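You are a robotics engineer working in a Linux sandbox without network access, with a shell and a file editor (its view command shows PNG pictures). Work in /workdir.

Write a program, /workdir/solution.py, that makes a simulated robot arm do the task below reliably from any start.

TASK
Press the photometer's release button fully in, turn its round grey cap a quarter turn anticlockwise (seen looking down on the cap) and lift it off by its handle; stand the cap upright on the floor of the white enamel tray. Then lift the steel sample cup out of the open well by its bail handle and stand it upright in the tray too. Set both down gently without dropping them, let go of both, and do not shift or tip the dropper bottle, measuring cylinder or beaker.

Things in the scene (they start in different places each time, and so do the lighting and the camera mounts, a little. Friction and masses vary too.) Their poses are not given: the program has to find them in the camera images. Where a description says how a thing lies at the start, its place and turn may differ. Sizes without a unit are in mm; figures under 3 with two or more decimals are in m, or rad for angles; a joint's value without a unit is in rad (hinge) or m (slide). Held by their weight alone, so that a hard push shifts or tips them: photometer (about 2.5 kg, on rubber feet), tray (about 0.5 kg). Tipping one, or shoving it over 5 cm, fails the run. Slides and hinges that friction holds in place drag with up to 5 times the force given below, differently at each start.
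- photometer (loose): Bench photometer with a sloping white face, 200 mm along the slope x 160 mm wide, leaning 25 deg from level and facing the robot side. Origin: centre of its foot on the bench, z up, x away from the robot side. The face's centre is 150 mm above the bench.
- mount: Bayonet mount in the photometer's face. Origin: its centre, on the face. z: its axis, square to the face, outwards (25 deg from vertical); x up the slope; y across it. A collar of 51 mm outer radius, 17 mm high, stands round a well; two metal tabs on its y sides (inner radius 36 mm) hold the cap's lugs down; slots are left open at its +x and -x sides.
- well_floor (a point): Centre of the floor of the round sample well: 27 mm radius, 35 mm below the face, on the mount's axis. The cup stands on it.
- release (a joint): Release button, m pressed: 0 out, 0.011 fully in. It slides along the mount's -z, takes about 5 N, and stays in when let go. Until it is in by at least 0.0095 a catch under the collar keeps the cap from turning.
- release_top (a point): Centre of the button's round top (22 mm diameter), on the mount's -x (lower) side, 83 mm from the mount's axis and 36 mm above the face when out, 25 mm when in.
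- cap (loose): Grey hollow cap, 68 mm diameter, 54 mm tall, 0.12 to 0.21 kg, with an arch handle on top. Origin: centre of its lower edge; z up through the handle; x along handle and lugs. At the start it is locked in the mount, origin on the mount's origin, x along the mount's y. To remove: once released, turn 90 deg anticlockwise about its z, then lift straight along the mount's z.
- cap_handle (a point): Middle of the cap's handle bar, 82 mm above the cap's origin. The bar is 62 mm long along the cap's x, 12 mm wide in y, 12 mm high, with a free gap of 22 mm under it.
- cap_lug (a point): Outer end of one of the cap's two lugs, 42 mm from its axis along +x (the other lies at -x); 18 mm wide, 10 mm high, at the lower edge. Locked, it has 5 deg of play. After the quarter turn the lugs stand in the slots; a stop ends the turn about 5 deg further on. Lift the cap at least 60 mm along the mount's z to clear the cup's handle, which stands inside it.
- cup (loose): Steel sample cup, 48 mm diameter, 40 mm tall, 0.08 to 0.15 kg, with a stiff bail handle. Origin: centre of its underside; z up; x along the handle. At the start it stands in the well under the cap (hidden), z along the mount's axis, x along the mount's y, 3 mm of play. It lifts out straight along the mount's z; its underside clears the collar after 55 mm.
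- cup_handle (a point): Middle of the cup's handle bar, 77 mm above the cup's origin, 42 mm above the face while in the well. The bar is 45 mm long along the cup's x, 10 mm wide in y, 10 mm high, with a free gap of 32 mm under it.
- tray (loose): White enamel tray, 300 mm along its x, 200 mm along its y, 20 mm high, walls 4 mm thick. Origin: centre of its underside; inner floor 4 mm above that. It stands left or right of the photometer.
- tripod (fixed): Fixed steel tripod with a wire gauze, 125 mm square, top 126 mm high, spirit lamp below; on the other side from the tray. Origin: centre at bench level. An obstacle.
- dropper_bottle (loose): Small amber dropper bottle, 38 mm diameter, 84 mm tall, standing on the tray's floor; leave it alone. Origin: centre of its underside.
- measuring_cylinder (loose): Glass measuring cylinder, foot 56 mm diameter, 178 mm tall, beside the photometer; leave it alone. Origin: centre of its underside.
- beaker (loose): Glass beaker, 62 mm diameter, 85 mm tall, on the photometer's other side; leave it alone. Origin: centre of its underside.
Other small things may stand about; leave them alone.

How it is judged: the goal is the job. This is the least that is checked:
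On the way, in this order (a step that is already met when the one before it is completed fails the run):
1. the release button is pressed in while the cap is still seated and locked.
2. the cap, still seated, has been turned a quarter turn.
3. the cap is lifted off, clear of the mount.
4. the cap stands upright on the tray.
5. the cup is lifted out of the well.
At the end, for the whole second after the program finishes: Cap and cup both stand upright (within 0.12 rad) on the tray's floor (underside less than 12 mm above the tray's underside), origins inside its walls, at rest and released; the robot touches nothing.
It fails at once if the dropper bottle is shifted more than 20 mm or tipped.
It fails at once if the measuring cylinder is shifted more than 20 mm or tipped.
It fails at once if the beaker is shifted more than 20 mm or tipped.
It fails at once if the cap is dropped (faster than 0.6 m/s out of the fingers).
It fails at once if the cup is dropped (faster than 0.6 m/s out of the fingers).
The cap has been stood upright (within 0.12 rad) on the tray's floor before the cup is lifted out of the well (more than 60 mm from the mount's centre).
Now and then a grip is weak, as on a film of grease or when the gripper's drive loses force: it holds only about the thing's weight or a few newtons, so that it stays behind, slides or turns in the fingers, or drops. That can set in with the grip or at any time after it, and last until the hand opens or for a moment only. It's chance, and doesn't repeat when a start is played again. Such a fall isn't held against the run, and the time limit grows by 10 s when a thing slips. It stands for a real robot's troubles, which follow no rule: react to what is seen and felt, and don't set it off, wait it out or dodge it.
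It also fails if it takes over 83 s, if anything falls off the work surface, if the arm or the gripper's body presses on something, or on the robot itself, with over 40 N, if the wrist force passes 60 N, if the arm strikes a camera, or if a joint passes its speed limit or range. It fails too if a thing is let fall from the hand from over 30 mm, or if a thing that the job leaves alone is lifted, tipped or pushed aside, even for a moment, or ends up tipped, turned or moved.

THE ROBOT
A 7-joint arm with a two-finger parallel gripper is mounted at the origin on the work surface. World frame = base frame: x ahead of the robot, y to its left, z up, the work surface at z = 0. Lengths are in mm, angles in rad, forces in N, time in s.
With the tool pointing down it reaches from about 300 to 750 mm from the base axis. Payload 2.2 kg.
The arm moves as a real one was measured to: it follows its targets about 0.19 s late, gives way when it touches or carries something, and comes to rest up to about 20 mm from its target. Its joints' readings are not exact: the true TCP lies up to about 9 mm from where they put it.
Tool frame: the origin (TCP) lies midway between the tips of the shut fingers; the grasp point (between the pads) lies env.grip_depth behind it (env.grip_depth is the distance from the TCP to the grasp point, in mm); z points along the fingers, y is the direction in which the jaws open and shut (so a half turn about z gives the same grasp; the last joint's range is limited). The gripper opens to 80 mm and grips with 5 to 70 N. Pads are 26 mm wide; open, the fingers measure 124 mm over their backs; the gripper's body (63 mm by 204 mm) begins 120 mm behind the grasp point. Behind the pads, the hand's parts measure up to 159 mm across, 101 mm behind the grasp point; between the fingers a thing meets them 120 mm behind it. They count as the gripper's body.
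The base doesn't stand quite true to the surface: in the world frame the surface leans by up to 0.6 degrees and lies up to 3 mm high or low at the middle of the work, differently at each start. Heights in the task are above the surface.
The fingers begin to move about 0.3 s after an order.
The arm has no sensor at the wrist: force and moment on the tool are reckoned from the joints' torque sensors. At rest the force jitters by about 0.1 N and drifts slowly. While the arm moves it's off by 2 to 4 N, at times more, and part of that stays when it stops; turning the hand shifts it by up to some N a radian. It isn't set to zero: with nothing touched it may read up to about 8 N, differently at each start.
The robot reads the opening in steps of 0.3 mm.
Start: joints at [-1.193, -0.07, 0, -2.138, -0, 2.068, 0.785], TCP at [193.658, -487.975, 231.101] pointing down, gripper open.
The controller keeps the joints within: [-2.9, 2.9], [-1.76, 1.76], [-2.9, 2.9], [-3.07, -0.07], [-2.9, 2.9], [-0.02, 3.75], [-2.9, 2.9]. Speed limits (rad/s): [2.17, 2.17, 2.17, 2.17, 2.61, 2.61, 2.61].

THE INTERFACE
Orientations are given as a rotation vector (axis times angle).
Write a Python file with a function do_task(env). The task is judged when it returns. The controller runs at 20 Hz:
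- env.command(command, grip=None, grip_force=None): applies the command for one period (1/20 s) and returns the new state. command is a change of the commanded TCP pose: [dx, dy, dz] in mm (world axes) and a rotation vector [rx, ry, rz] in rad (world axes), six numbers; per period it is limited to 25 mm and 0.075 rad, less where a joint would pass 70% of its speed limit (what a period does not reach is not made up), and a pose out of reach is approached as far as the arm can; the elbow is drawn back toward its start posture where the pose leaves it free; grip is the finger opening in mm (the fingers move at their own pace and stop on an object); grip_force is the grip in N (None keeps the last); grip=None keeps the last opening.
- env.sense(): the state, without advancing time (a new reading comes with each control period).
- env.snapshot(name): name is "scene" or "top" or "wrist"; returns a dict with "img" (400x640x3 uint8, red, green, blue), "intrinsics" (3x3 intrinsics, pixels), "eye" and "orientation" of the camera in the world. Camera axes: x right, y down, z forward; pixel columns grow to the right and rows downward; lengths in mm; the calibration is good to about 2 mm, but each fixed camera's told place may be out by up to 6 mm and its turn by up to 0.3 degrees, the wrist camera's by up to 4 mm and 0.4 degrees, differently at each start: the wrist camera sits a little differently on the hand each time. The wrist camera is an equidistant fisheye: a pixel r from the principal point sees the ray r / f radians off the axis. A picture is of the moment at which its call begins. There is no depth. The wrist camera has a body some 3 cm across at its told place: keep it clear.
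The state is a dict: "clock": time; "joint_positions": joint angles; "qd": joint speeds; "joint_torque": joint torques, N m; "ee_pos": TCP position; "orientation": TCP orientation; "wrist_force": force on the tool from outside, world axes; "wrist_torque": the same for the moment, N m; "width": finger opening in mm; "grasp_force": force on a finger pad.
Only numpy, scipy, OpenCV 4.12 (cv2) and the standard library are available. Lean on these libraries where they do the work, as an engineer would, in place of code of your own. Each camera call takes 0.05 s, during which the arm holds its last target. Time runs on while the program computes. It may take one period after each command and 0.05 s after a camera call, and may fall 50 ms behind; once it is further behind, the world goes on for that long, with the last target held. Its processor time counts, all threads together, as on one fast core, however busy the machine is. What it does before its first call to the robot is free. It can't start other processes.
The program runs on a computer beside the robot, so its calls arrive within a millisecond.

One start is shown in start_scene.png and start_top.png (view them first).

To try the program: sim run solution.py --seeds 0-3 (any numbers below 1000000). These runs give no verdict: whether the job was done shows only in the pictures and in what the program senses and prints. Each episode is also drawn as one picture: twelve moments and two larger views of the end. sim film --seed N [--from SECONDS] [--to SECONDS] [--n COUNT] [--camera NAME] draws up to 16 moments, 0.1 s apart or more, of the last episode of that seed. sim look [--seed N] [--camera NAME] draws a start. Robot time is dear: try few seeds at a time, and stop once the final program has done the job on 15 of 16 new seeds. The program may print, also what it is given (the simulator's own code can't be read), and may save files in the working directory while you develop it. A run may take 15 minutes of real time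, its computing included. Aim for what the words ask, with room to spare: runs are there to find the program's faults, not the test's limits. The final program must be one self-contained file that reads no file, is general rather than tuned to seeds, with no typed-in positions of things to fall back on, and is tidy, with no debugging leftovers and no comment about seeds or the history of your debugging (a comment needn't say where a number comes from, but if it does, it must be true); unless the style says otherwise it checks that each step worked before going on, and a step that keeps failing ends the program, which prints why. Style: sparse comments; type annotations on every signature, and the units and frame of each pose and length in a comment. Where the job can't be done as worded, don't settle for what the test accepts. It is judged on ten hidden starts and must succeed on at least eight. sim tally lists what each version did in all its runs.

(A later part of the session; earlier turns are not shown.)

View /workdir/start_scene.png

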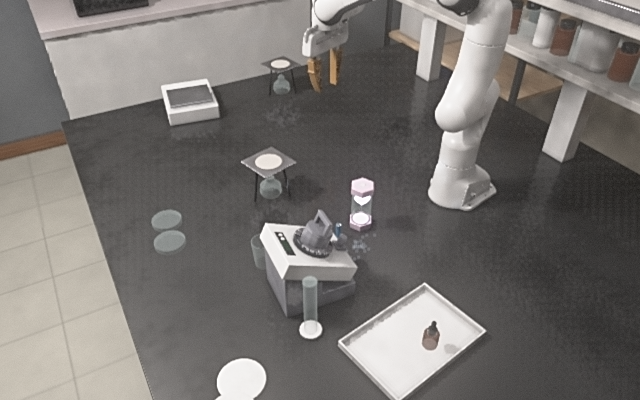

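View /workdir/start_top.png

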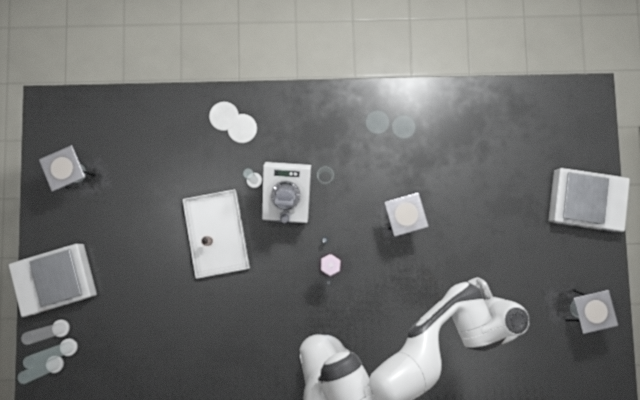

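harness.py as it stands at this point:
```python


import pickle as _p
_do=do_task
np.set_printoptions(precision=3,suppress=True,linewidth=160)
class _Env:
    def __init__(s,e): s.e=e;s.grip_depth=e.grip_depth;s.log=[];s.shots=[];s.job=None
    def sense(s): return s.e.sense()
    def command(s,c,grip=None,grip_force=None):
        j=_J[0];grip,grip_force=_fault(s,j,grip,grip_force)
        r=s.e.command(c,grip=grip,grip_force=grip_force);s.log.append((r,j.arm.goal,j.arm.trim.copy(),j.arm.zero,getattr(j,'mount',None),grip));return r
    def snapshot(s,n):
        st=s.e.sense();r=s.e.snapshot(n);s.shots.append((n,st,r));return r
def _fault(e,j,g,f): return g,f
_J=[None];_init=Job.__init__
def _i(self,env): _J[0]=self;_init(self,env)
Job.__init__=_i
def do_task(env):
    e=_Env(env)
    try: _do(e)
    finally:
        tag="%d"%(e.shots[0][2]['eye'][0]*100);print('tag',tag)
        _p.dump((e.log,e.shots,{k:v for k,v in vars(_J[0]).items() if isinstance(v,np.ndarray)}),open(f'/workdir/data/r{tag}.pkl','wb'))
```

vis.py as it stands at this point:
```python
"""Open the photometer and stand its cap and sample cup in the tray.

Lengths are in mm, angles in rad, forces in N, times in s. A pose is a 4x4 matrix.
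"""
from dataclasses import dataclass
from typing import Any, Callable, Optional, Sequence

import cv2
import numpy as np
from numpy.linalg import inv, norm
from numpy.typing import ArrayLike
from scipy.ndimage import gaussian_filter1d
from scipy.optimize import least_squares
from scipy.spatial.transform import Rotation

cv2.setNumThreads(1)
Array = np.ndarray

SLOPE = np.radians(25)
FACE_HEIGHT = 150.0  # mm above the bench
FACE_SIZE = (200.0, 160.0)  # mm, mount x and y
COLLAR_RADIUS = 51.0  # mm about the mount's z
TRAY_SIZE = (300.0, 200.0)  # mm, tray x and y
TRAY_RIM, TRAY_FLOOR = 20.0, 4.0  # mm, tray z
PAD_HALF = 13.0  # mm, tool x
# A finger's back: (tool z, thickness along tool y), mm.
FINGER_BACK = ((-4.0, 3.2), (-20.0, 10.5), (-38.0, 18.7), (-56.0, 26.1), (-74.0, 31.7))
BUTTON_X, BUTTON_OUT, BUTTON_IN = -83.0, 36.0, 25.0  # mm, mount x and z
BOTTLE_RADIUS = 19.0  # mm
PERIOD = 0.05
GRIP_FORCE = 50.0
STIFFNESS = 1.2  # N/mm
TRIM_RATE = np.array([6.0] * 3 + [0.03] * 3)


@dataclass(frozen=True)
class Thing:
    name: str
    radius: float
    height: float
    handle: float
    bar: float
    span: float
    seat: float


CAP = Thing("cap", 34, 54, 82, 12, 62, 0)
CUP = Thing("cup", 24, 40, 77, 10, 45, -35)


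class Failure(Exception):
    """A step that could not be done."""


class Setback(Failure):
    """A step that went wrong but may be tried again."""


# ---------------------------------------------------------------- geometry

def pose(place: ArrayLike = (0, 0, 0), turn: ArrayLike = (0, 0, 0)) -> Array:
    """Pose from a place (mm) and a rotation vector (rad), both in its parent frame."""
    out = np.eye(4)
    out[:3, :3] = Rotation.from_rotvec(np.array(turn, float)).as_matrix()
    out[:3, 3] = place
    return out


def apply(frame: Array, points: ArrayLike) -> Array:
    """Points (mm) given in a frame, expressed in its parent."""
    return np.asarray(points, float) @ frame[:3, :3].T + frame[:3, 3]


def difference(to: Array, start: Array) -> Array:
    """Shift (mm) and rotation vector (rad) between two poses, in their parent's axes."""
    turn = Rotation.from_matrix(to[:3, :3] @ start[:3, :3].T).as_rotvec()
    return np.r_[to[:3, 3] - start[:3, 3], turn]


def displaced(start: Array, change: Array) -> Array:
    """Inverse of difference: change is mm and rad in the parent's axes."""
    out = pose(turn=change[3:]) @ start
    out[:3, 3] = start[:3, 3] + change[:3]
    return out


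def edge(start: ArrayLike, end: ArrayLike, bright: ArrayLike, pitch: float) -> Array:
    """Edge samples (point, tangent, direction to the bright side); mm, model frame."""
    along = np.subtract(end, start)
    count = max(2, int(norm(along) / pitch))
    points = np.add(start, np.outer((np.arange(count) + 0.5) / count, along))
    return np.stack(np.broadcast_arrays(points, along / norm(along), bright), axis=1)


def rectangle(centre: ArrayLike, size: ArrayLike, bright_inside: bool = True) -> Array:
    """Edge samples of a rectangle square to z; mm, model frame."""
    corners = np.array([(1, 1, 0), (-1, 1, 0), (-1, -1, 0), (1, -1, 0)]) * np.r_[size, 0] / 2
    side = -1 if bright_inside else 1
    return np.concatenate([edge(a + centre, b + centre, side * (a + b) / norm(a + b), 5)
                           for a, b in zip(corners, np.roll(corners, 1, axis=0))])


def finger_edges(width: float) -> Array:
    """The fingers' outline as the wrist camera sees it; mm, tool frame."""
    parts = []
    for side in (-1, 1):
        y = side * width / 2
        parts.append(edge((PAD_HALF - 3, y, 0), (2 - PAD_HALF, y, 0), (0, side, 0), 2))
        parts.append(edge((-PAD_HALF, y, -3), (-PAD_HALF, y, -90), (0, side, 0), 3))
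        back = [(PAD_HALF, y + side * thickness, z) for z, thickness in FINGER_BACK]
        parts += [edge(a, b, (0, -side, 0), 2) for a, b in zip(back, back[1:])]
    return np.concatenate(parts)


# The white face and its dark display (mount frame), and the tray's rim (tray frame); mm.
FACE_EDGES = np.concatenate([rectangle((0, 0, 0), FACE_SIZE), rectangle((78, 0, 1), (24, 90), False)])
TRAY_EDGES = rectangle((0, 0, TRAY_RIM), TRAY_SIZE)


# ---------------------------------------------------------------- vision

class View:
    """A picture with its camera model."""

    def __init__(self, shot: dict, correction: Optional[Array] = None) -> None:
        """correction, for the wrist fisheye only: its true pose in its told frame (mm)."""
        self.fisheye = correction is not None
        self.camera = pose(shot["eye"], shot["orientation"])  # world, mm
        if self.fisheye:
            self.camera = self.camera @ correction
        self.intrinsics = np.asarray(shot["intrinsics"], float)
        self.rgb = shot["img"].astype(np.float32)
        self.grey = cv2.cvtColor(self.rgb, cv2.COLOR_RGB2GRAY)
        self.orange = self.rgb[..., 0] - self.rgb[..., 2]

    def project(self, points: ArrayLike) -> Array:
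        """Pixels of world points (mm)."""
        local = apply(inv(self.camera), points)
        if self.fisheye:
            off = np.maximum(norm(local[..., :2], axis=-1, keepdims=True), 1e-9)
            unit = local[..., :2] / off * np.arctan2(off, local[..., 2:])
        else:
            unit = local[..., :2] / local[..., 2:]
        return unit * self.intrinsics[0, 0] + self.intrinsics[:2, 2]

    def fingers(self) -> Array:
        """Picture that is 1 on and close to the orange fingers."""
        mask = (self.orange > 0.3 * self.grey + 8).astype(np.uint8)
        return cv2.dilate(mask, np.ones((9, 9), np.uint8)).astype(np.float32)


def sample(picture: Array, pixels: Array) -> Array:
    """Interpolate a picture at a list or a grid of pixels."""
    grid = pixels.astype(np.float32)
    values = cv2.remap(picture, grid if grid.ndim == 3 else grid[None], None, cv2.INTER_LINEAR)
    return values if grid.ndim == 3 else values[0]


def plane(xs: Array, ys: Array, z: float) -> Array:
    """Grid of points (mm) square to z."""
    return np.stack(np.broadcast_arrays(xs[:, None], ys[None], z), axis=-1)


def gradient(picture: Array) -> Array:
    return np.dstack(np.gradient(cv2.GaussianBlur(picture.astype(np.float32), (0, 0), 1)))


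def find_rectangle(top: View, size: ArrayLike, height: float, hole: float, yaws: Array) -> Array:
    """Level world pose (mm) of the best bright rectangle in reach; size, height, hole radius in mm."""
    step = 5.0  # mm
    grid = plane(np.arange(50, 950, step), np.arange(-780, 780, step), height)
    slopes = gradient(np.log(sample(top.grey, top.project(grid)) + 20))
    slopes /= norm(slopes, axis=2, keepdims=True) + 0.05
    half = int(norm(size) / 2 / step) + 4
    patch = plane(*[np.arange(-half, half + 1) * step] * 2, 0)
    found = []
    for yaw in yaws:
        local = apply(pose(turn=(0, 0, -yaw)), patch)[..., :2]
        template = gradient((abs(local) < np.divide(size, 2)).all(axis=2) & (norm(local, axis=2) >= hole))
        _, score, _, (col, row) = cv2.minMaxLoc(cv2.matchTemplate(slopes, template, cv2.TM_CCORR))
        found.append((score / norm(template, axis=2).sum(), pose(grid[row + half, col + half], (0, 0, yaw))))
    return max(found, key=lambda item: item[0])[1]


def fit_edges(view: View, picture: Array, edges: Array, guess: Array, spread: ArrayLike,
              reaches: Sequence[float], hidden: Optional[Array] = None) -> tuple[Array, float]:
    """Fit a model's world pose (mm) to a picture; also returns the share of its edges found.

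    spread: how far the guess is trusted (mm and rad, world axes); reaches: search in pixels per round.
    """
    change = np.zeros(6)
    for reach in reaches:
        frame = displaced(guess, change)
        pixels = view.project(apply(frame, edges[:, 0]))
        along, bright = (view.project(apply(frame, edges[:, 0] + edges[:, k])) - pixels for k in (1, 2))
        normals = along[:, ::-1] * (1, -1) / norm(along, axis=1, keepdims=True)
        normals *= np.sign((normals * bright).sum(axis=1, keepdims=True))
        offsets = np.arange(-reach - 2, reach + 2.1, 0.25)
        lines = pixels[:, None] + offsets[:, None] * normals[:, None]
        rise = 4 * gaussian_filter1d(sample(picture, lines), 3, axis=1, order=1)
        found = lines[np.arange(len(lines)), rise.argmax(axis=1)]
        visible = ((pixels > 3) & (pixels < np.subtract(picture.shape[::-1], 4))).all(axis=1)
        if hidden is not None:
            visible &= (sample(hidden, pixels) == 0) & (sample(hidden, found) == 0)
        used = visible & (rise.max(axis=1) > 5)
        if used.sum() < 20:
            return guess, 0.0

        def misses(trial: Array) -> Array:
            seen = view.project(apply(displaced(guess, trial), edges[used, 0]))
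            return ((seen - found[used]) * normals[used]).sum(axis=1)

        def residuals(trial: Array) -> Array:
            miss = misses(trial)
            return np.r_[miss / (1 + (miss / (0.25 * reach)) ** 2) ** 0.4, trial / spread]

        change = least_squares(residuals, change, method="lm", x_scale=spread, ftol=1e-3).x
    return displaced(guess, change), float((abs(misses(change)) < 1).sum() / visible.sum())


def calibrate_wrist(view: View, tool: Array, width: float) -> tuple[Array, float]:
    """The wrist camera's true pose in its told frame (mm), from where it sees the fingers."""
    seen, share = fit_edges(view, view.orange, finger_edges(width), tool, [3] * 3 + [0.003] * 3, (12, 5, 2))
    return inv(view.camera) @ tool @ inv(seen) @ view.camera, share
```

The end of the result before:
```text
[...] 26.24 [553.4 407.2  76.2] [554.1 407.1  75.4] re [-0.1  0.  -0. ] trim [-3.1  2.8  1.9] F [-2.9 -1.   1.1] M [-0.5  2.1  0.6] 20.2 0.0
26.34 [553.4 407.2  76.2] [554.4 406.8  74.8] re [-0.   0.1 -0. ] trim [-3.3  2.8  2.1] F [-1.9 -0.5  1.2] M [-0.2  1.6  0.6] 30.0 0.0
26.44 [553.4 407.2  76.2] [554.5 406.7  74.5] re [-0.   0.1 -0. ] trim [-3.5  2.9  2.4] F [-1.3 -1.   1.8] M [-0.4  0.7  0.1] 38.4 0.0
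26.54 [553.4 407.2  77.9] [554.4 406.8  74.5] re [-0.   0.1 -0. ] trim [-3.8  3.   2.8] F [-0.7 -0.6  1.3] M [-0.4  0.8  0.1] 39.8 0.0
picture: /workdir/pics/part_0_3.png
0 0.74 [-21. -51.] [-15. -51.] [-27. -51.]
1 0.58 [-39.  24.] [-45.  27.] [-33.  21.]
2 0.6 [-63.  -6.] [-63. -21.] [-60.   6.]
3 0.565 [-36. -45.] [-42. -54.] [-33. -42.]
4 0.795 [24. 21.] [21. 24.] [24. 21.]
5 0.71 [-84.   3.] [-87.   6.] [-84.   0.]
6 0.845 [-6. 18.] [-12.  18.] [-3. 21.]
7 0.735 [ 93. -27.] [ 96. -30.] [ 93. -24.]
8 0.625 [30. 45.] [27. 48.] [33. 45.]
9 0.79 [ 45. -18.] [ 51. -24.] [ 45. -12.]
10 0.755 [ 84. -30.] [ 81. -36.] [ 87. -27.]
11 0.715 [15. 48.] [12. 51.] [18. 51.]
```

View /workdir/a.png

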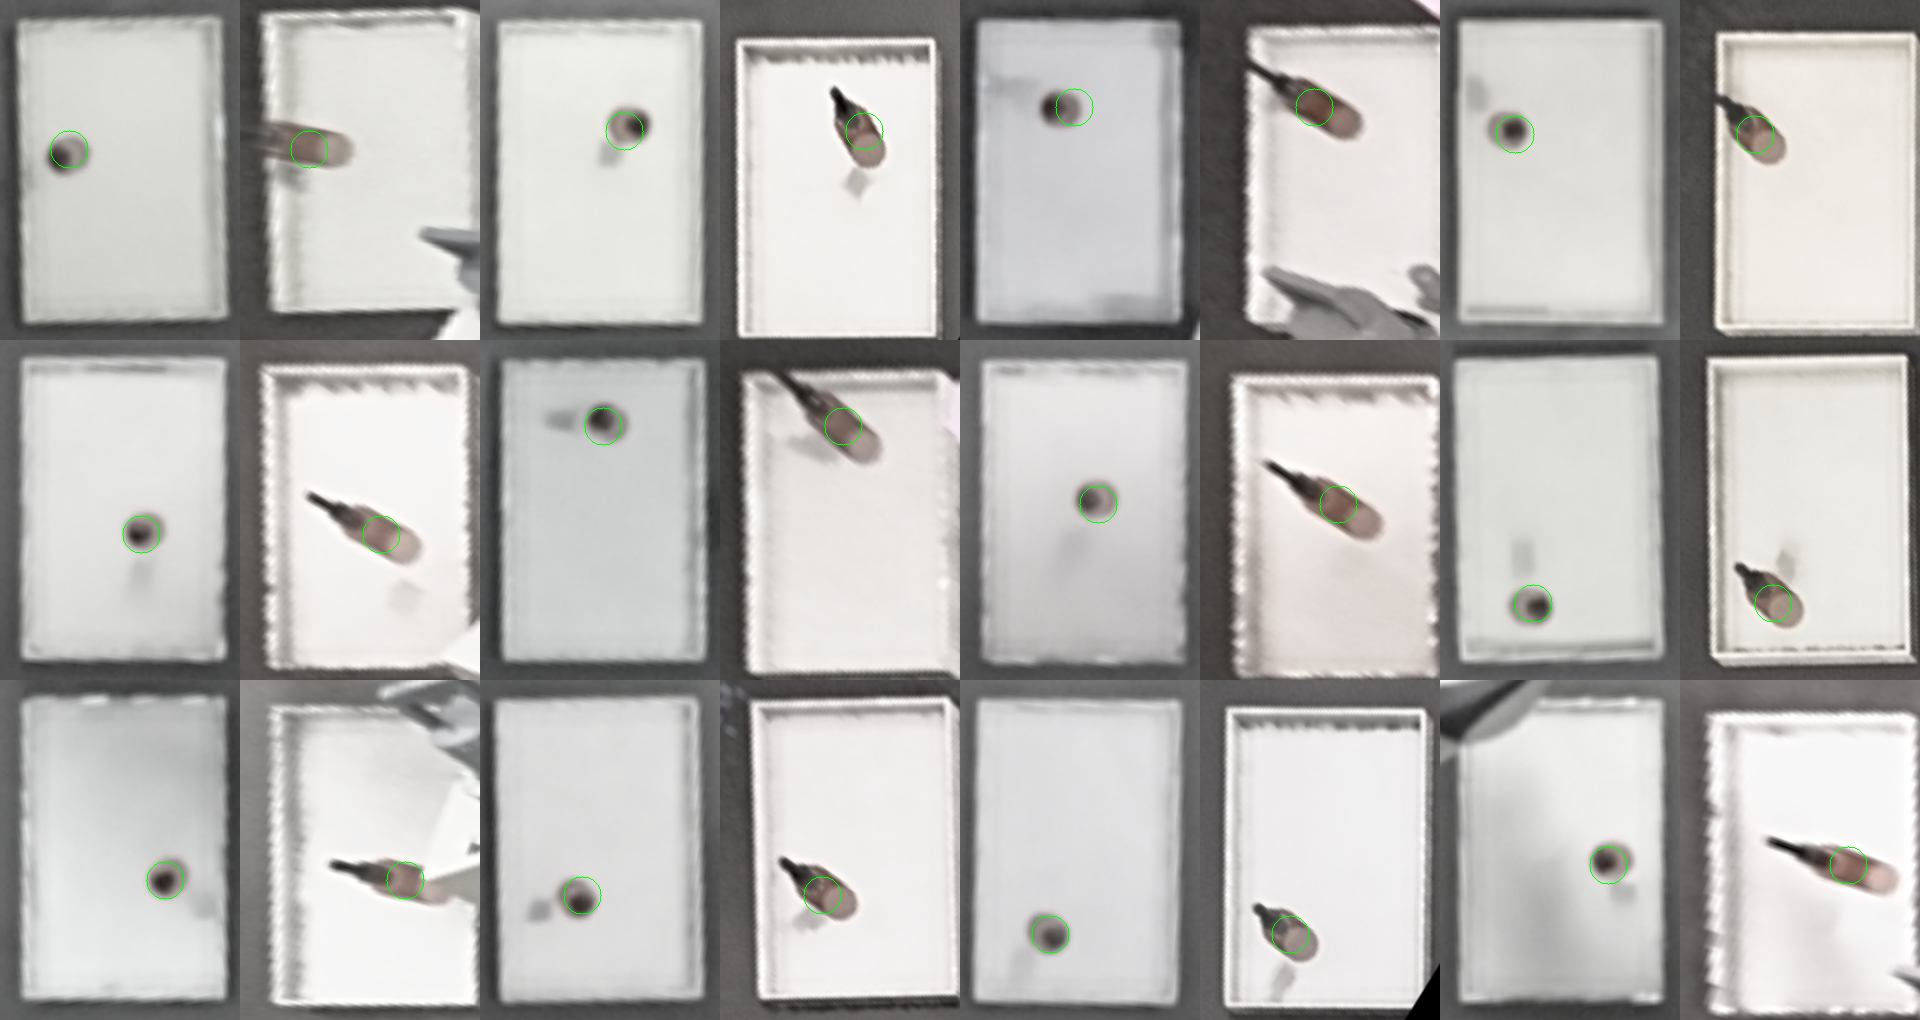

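```bash
cd /workdir; sed -i 's/^from scipy.optimize import least_squares/from scipy.optimize import differential_evolution, least_squares/' vis.py
cat > obj.py <<'E'


def thing_edges(thing: Thing) -> Array:
    """Edge samples (point, tangent, normals of the two faces that meet there); mm, the thing's frame."""
    x, y, z = np.eye(3)
    rows = []
    for angle in np.arange(24) * np.pi / 12:
        out, along = np.cos(angle) * x + np.sin(angle) * y, np.cos(angle) * y - np.sin(angle) * x
        rows += [(thing.radius * out, along, out, -z), (thing.radius * out + thing.height * z, along, out, z)]
    top = (thing.handle + thing.bar / 2) * z
    for side in (-y, y):
        flank = side * thing.bar / 2
        for part in np.linspace(-0.45, 0.45, 12):
            rows.append((part * thing.span * x + flank + top, x, side, z))
        for part in np.linspace(-0.33, 0.33, 6):
            rows.append((part * thing.span * x + flank + top - thing.bar * z, x, side, -z))
        for end in (-x, x):
            rows.append((end * thing.span / 2 + flank / 2 + top, y, end, z))
            rows += [(end * thing.span / 2 + flank + level * z, z, side, end)
                     for level in np.linspace(thing.height + 6, thing.handle, 4)]
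    return np.array(rows)


def outline_match(view: View, thing: Thing) -> Callable[[Array], Array]:
    """Scorer, about 0 to 1, of how well the thing's edges at world poses (mm) follow the picture's."""
    slopes = gradient(np.log(view.grey + 20))
    doubled = (slopes[..., 1] + 1j * slopes[..., 0]) ** 2
    doubled *= (1 - view.fingers()) / (abs(doubled) + 0.02 ** 2)
    field = np.dstack([doubled.real, doubled.imag])
    field = 0.7 * field + 0.3 * cv2.GaussianBlur(field, (0, 0), 2.5)
    edges = thing_edges(thing)
    levels = np.tile(np.linspace(0.1, 0.9, 7) * thing.height, 2)

    def score(poses: Array) -> Array:
        turns, places = poses[:, :3, :3], poses[:, None, :3, 3]
        eye = (view.camera[:3, 3] - places) @ turns
        grazing = np.arccos(np.minimum(thing.radius / norm(eye[..., :2], axis=2), 1))
        angles = np.arctan2(eye[..., 1], eye[..., 0]) + grazing * np.repeat((-1, 1), 7)
        flanks = np.stack(np.broadcast_arrays(thing.radius * np.cos(angles), thing.radius * np.sin(angles), levels), -1)
        points = np.concatenate([np.tile(edges[:, 0], (len(poses), 1, 1)), flanks], axis=1)
        tangents = np.r_[edges[:, 1], np.tile((0, 0, 1), (len(levels), 1))]
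        facing = np.einsum("nmk,mfk->nmf", eye - edges[:, 0], edges[:, 2:]).max(axis=2) > 0
        seen = np.c_[facing, np.tile(grazing > 0.9, len(levels))]
        pixels, ahead = (view.project(p @ turns.transpose(0, 2, 1) + places) for p in (points, points + tangents))
        along = ((ahead - pixels) @ (1, 1j)) ** 2
        agree = -(sample(field, pixels) @ (1, -1j) * along).real / (abs(along) + 1e-9)
        return (agree * seen).sum(axis=1) / seen.sum(axis=1)

    return score


def search(views: Sequence[View], thing: Thing, base: Array, bounds: ArrayLike, crowd: int = 60) -> tuple[Array, float]:
    """Best world pose (mm) of a thing, and its score.

    bounds: ranges of its body's centre (mm) and of its z-y-z Euler angles, both in the frame base.
    """
    scorers = [outline_match(view, thing) for view in views]
    to_origin = pose((0, 0, -thing.height / 2))

    def poses(values: Array) -> Array:
        out = np.tile(np.eye(4), (values.shape[1], 1, 1))
        out[:, :3, 3] = values[:3].T
        out[:, :3, :3] = Rotation.from_euler("ZYZ", values[3:].T).as_matrix()
        return base @ out @ to_origin

    best = differential_evolution(lambda values: -np.mean([score(poses(values)) for score in scorers], axis=0),
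                                  bounds, popsize=crowd // 4, maxiter=40, tol=0.005, recombination=0.9, rng=0,
                                  polish=False, vectorized=True, updating="deferred")
    return poses(best.x[:, None])[0], -float(best.fun)


def standing(thing: Thing, slack: float) -> list[tuple[float, float]]:
    """Search bounds for a thing upright on a frame's x-y plane, within slack mm of its origin."""
    return [(-slack, slack)] * 2 + [(thing.height / 2 - 4, thing.height / 2 + 2), (-2, 2), (0, 0), (0, 0)]
E
cat > t6.py <<'E'
exec(open('vis.py').read()+open('obj.py').read()+open('rest.py').read())
import pickle,time
np.set_printoptions(precision=2,suppress=True)
def draw(v,th,P,txt):
    c=v.project(apply(P,(0,0,40)));im=cv2.resize(cv2.getRectSubPix(v.rgb.astype(np.uint8),(130,130),tuple(c)),None,fx=3,fy=3,interpolation=cv2.INTER_CUBIC)
    for u in v.project(apply(P,thing_edges(th)[:,0])): cv2.circle(im,tuple(np.round((u-c)*3+194.5).astype(int)),1,(255,0,0),-1)
    return cv2.putText(im,txt,(5,20),0,.7,(0,255,0),2)
if __name__=='__main__':
  o=[]
  for tag in(38546,38203):
    log,shots,J=pickle.load(open(f'data/r{tag}.pkl','rb'));shots=shots[3:]
    for k,kind in((0,'m'),(2,'m'),(8,'m'),(7,'t'),(12,'t')):
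        if k>=len(shots):continue
        n,s,r=shots[k];v=View(r,J['correction'])
        for th in(CAP,CUP):
            base=J['mount']@pose((0,0,th.seat)) if kind=='m' else pose((*s['ee_pos'][:2],10))
            t=time.time();P,sc=search([v],th,base,standing(th,4 if kind=='m' else 20));L=inv(base)@P
            print(tag,k,th.name,L[:3,3],np.degrees(heading(L)),sc,time.time()-t);o.append(draw(v,th,P,'%s %.2f'%(th.name,sc)))
  o+=[o[0]*0]*(-len(o)%5)
  cv2.imwrite('a.png',np.vstack([np.hstack(o[k:k+5]) for k in range(0,len(o),5)])[...,::-1])
E
OMP_NUM_THREADS=1 python3 t6.py
```

View /workdir/a.png

```text
38546 0 cap [-2.58 -1.58 -3.99] -91.22014486042396 0.43572462415805524 0.13051533699035645
38546 0 cup [2.33 3.99 1.88] 90.88677717293808 0.19490537948000491 0.13669538497924805
38546 2 cap [-0.73 -2.67 -3.95] -88.44571086271586 0.5171712609617384 0.08181643486022949
38546 2 cup [ 1.09 -1.84  1.95] -90.4770782569505 0.3564392318996539 0.0866856575012207
38546 8 cap [ 2.02 -0.93 -3.82] 62.96328139661605 0.33722948587956647 0.11573910713195801
38546 8 cup [-2.68 -1.7  -3.92] -89.72178054299647 0.5711825847786903 0.0891721248626709
38546 7 cap [ 2.51 -2.91 -3.74] -46.16765842627127 0.5752387828584671 0.11610841751098633
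38546 7 cup [-3.21  3.85  1.74] -44.77138698942622 0.43532510046715633 0.1077420711517334
38546 12 cap [  3.18 -12.77  -1.9 ] 29.00657304514094 0.3914040294054014 0.12118959426879883
38546 12 cup [-1.21 -4.49 -3.97] 29.70624483692725 0.5152819033300824 0.10250163078308105
38203 0 cap [-3.66  0.51 -3.88] -87.73388655827678 0.5780789087258892 0.07065415382385254
38203 0 cup [3.99 3.99 0.77] 98.42938168873546 0.22975203581177892 0.1125802993774414
38203 2 cap [-1.84  1.65 -3.71] 92.58120339808211 0.5549746012109171 0.06889653205871582
38203 2 cup [-3.99 -2.65  1.99] 90.30075832658149 0.2808037873246591 0.11452269554138184
38203 8 cap [-0.47 -0.53  0.87] 91.49607907591874 0.31529370382744654 0.10369729995727539
38203 8 cup [-2.79  3.38 -3.92] -88.98634276125296 0.5924886301738695 0.06321978569030762
38203 7 cap [ 1.42  0.04 -1.15] 42.75060145786466 0.5599098183483662 0.09087634086608887
38203 7 cup [7.42 5.55 1.86] 42.170316676817734 0.3917013231006046 0.08868861198425293
```

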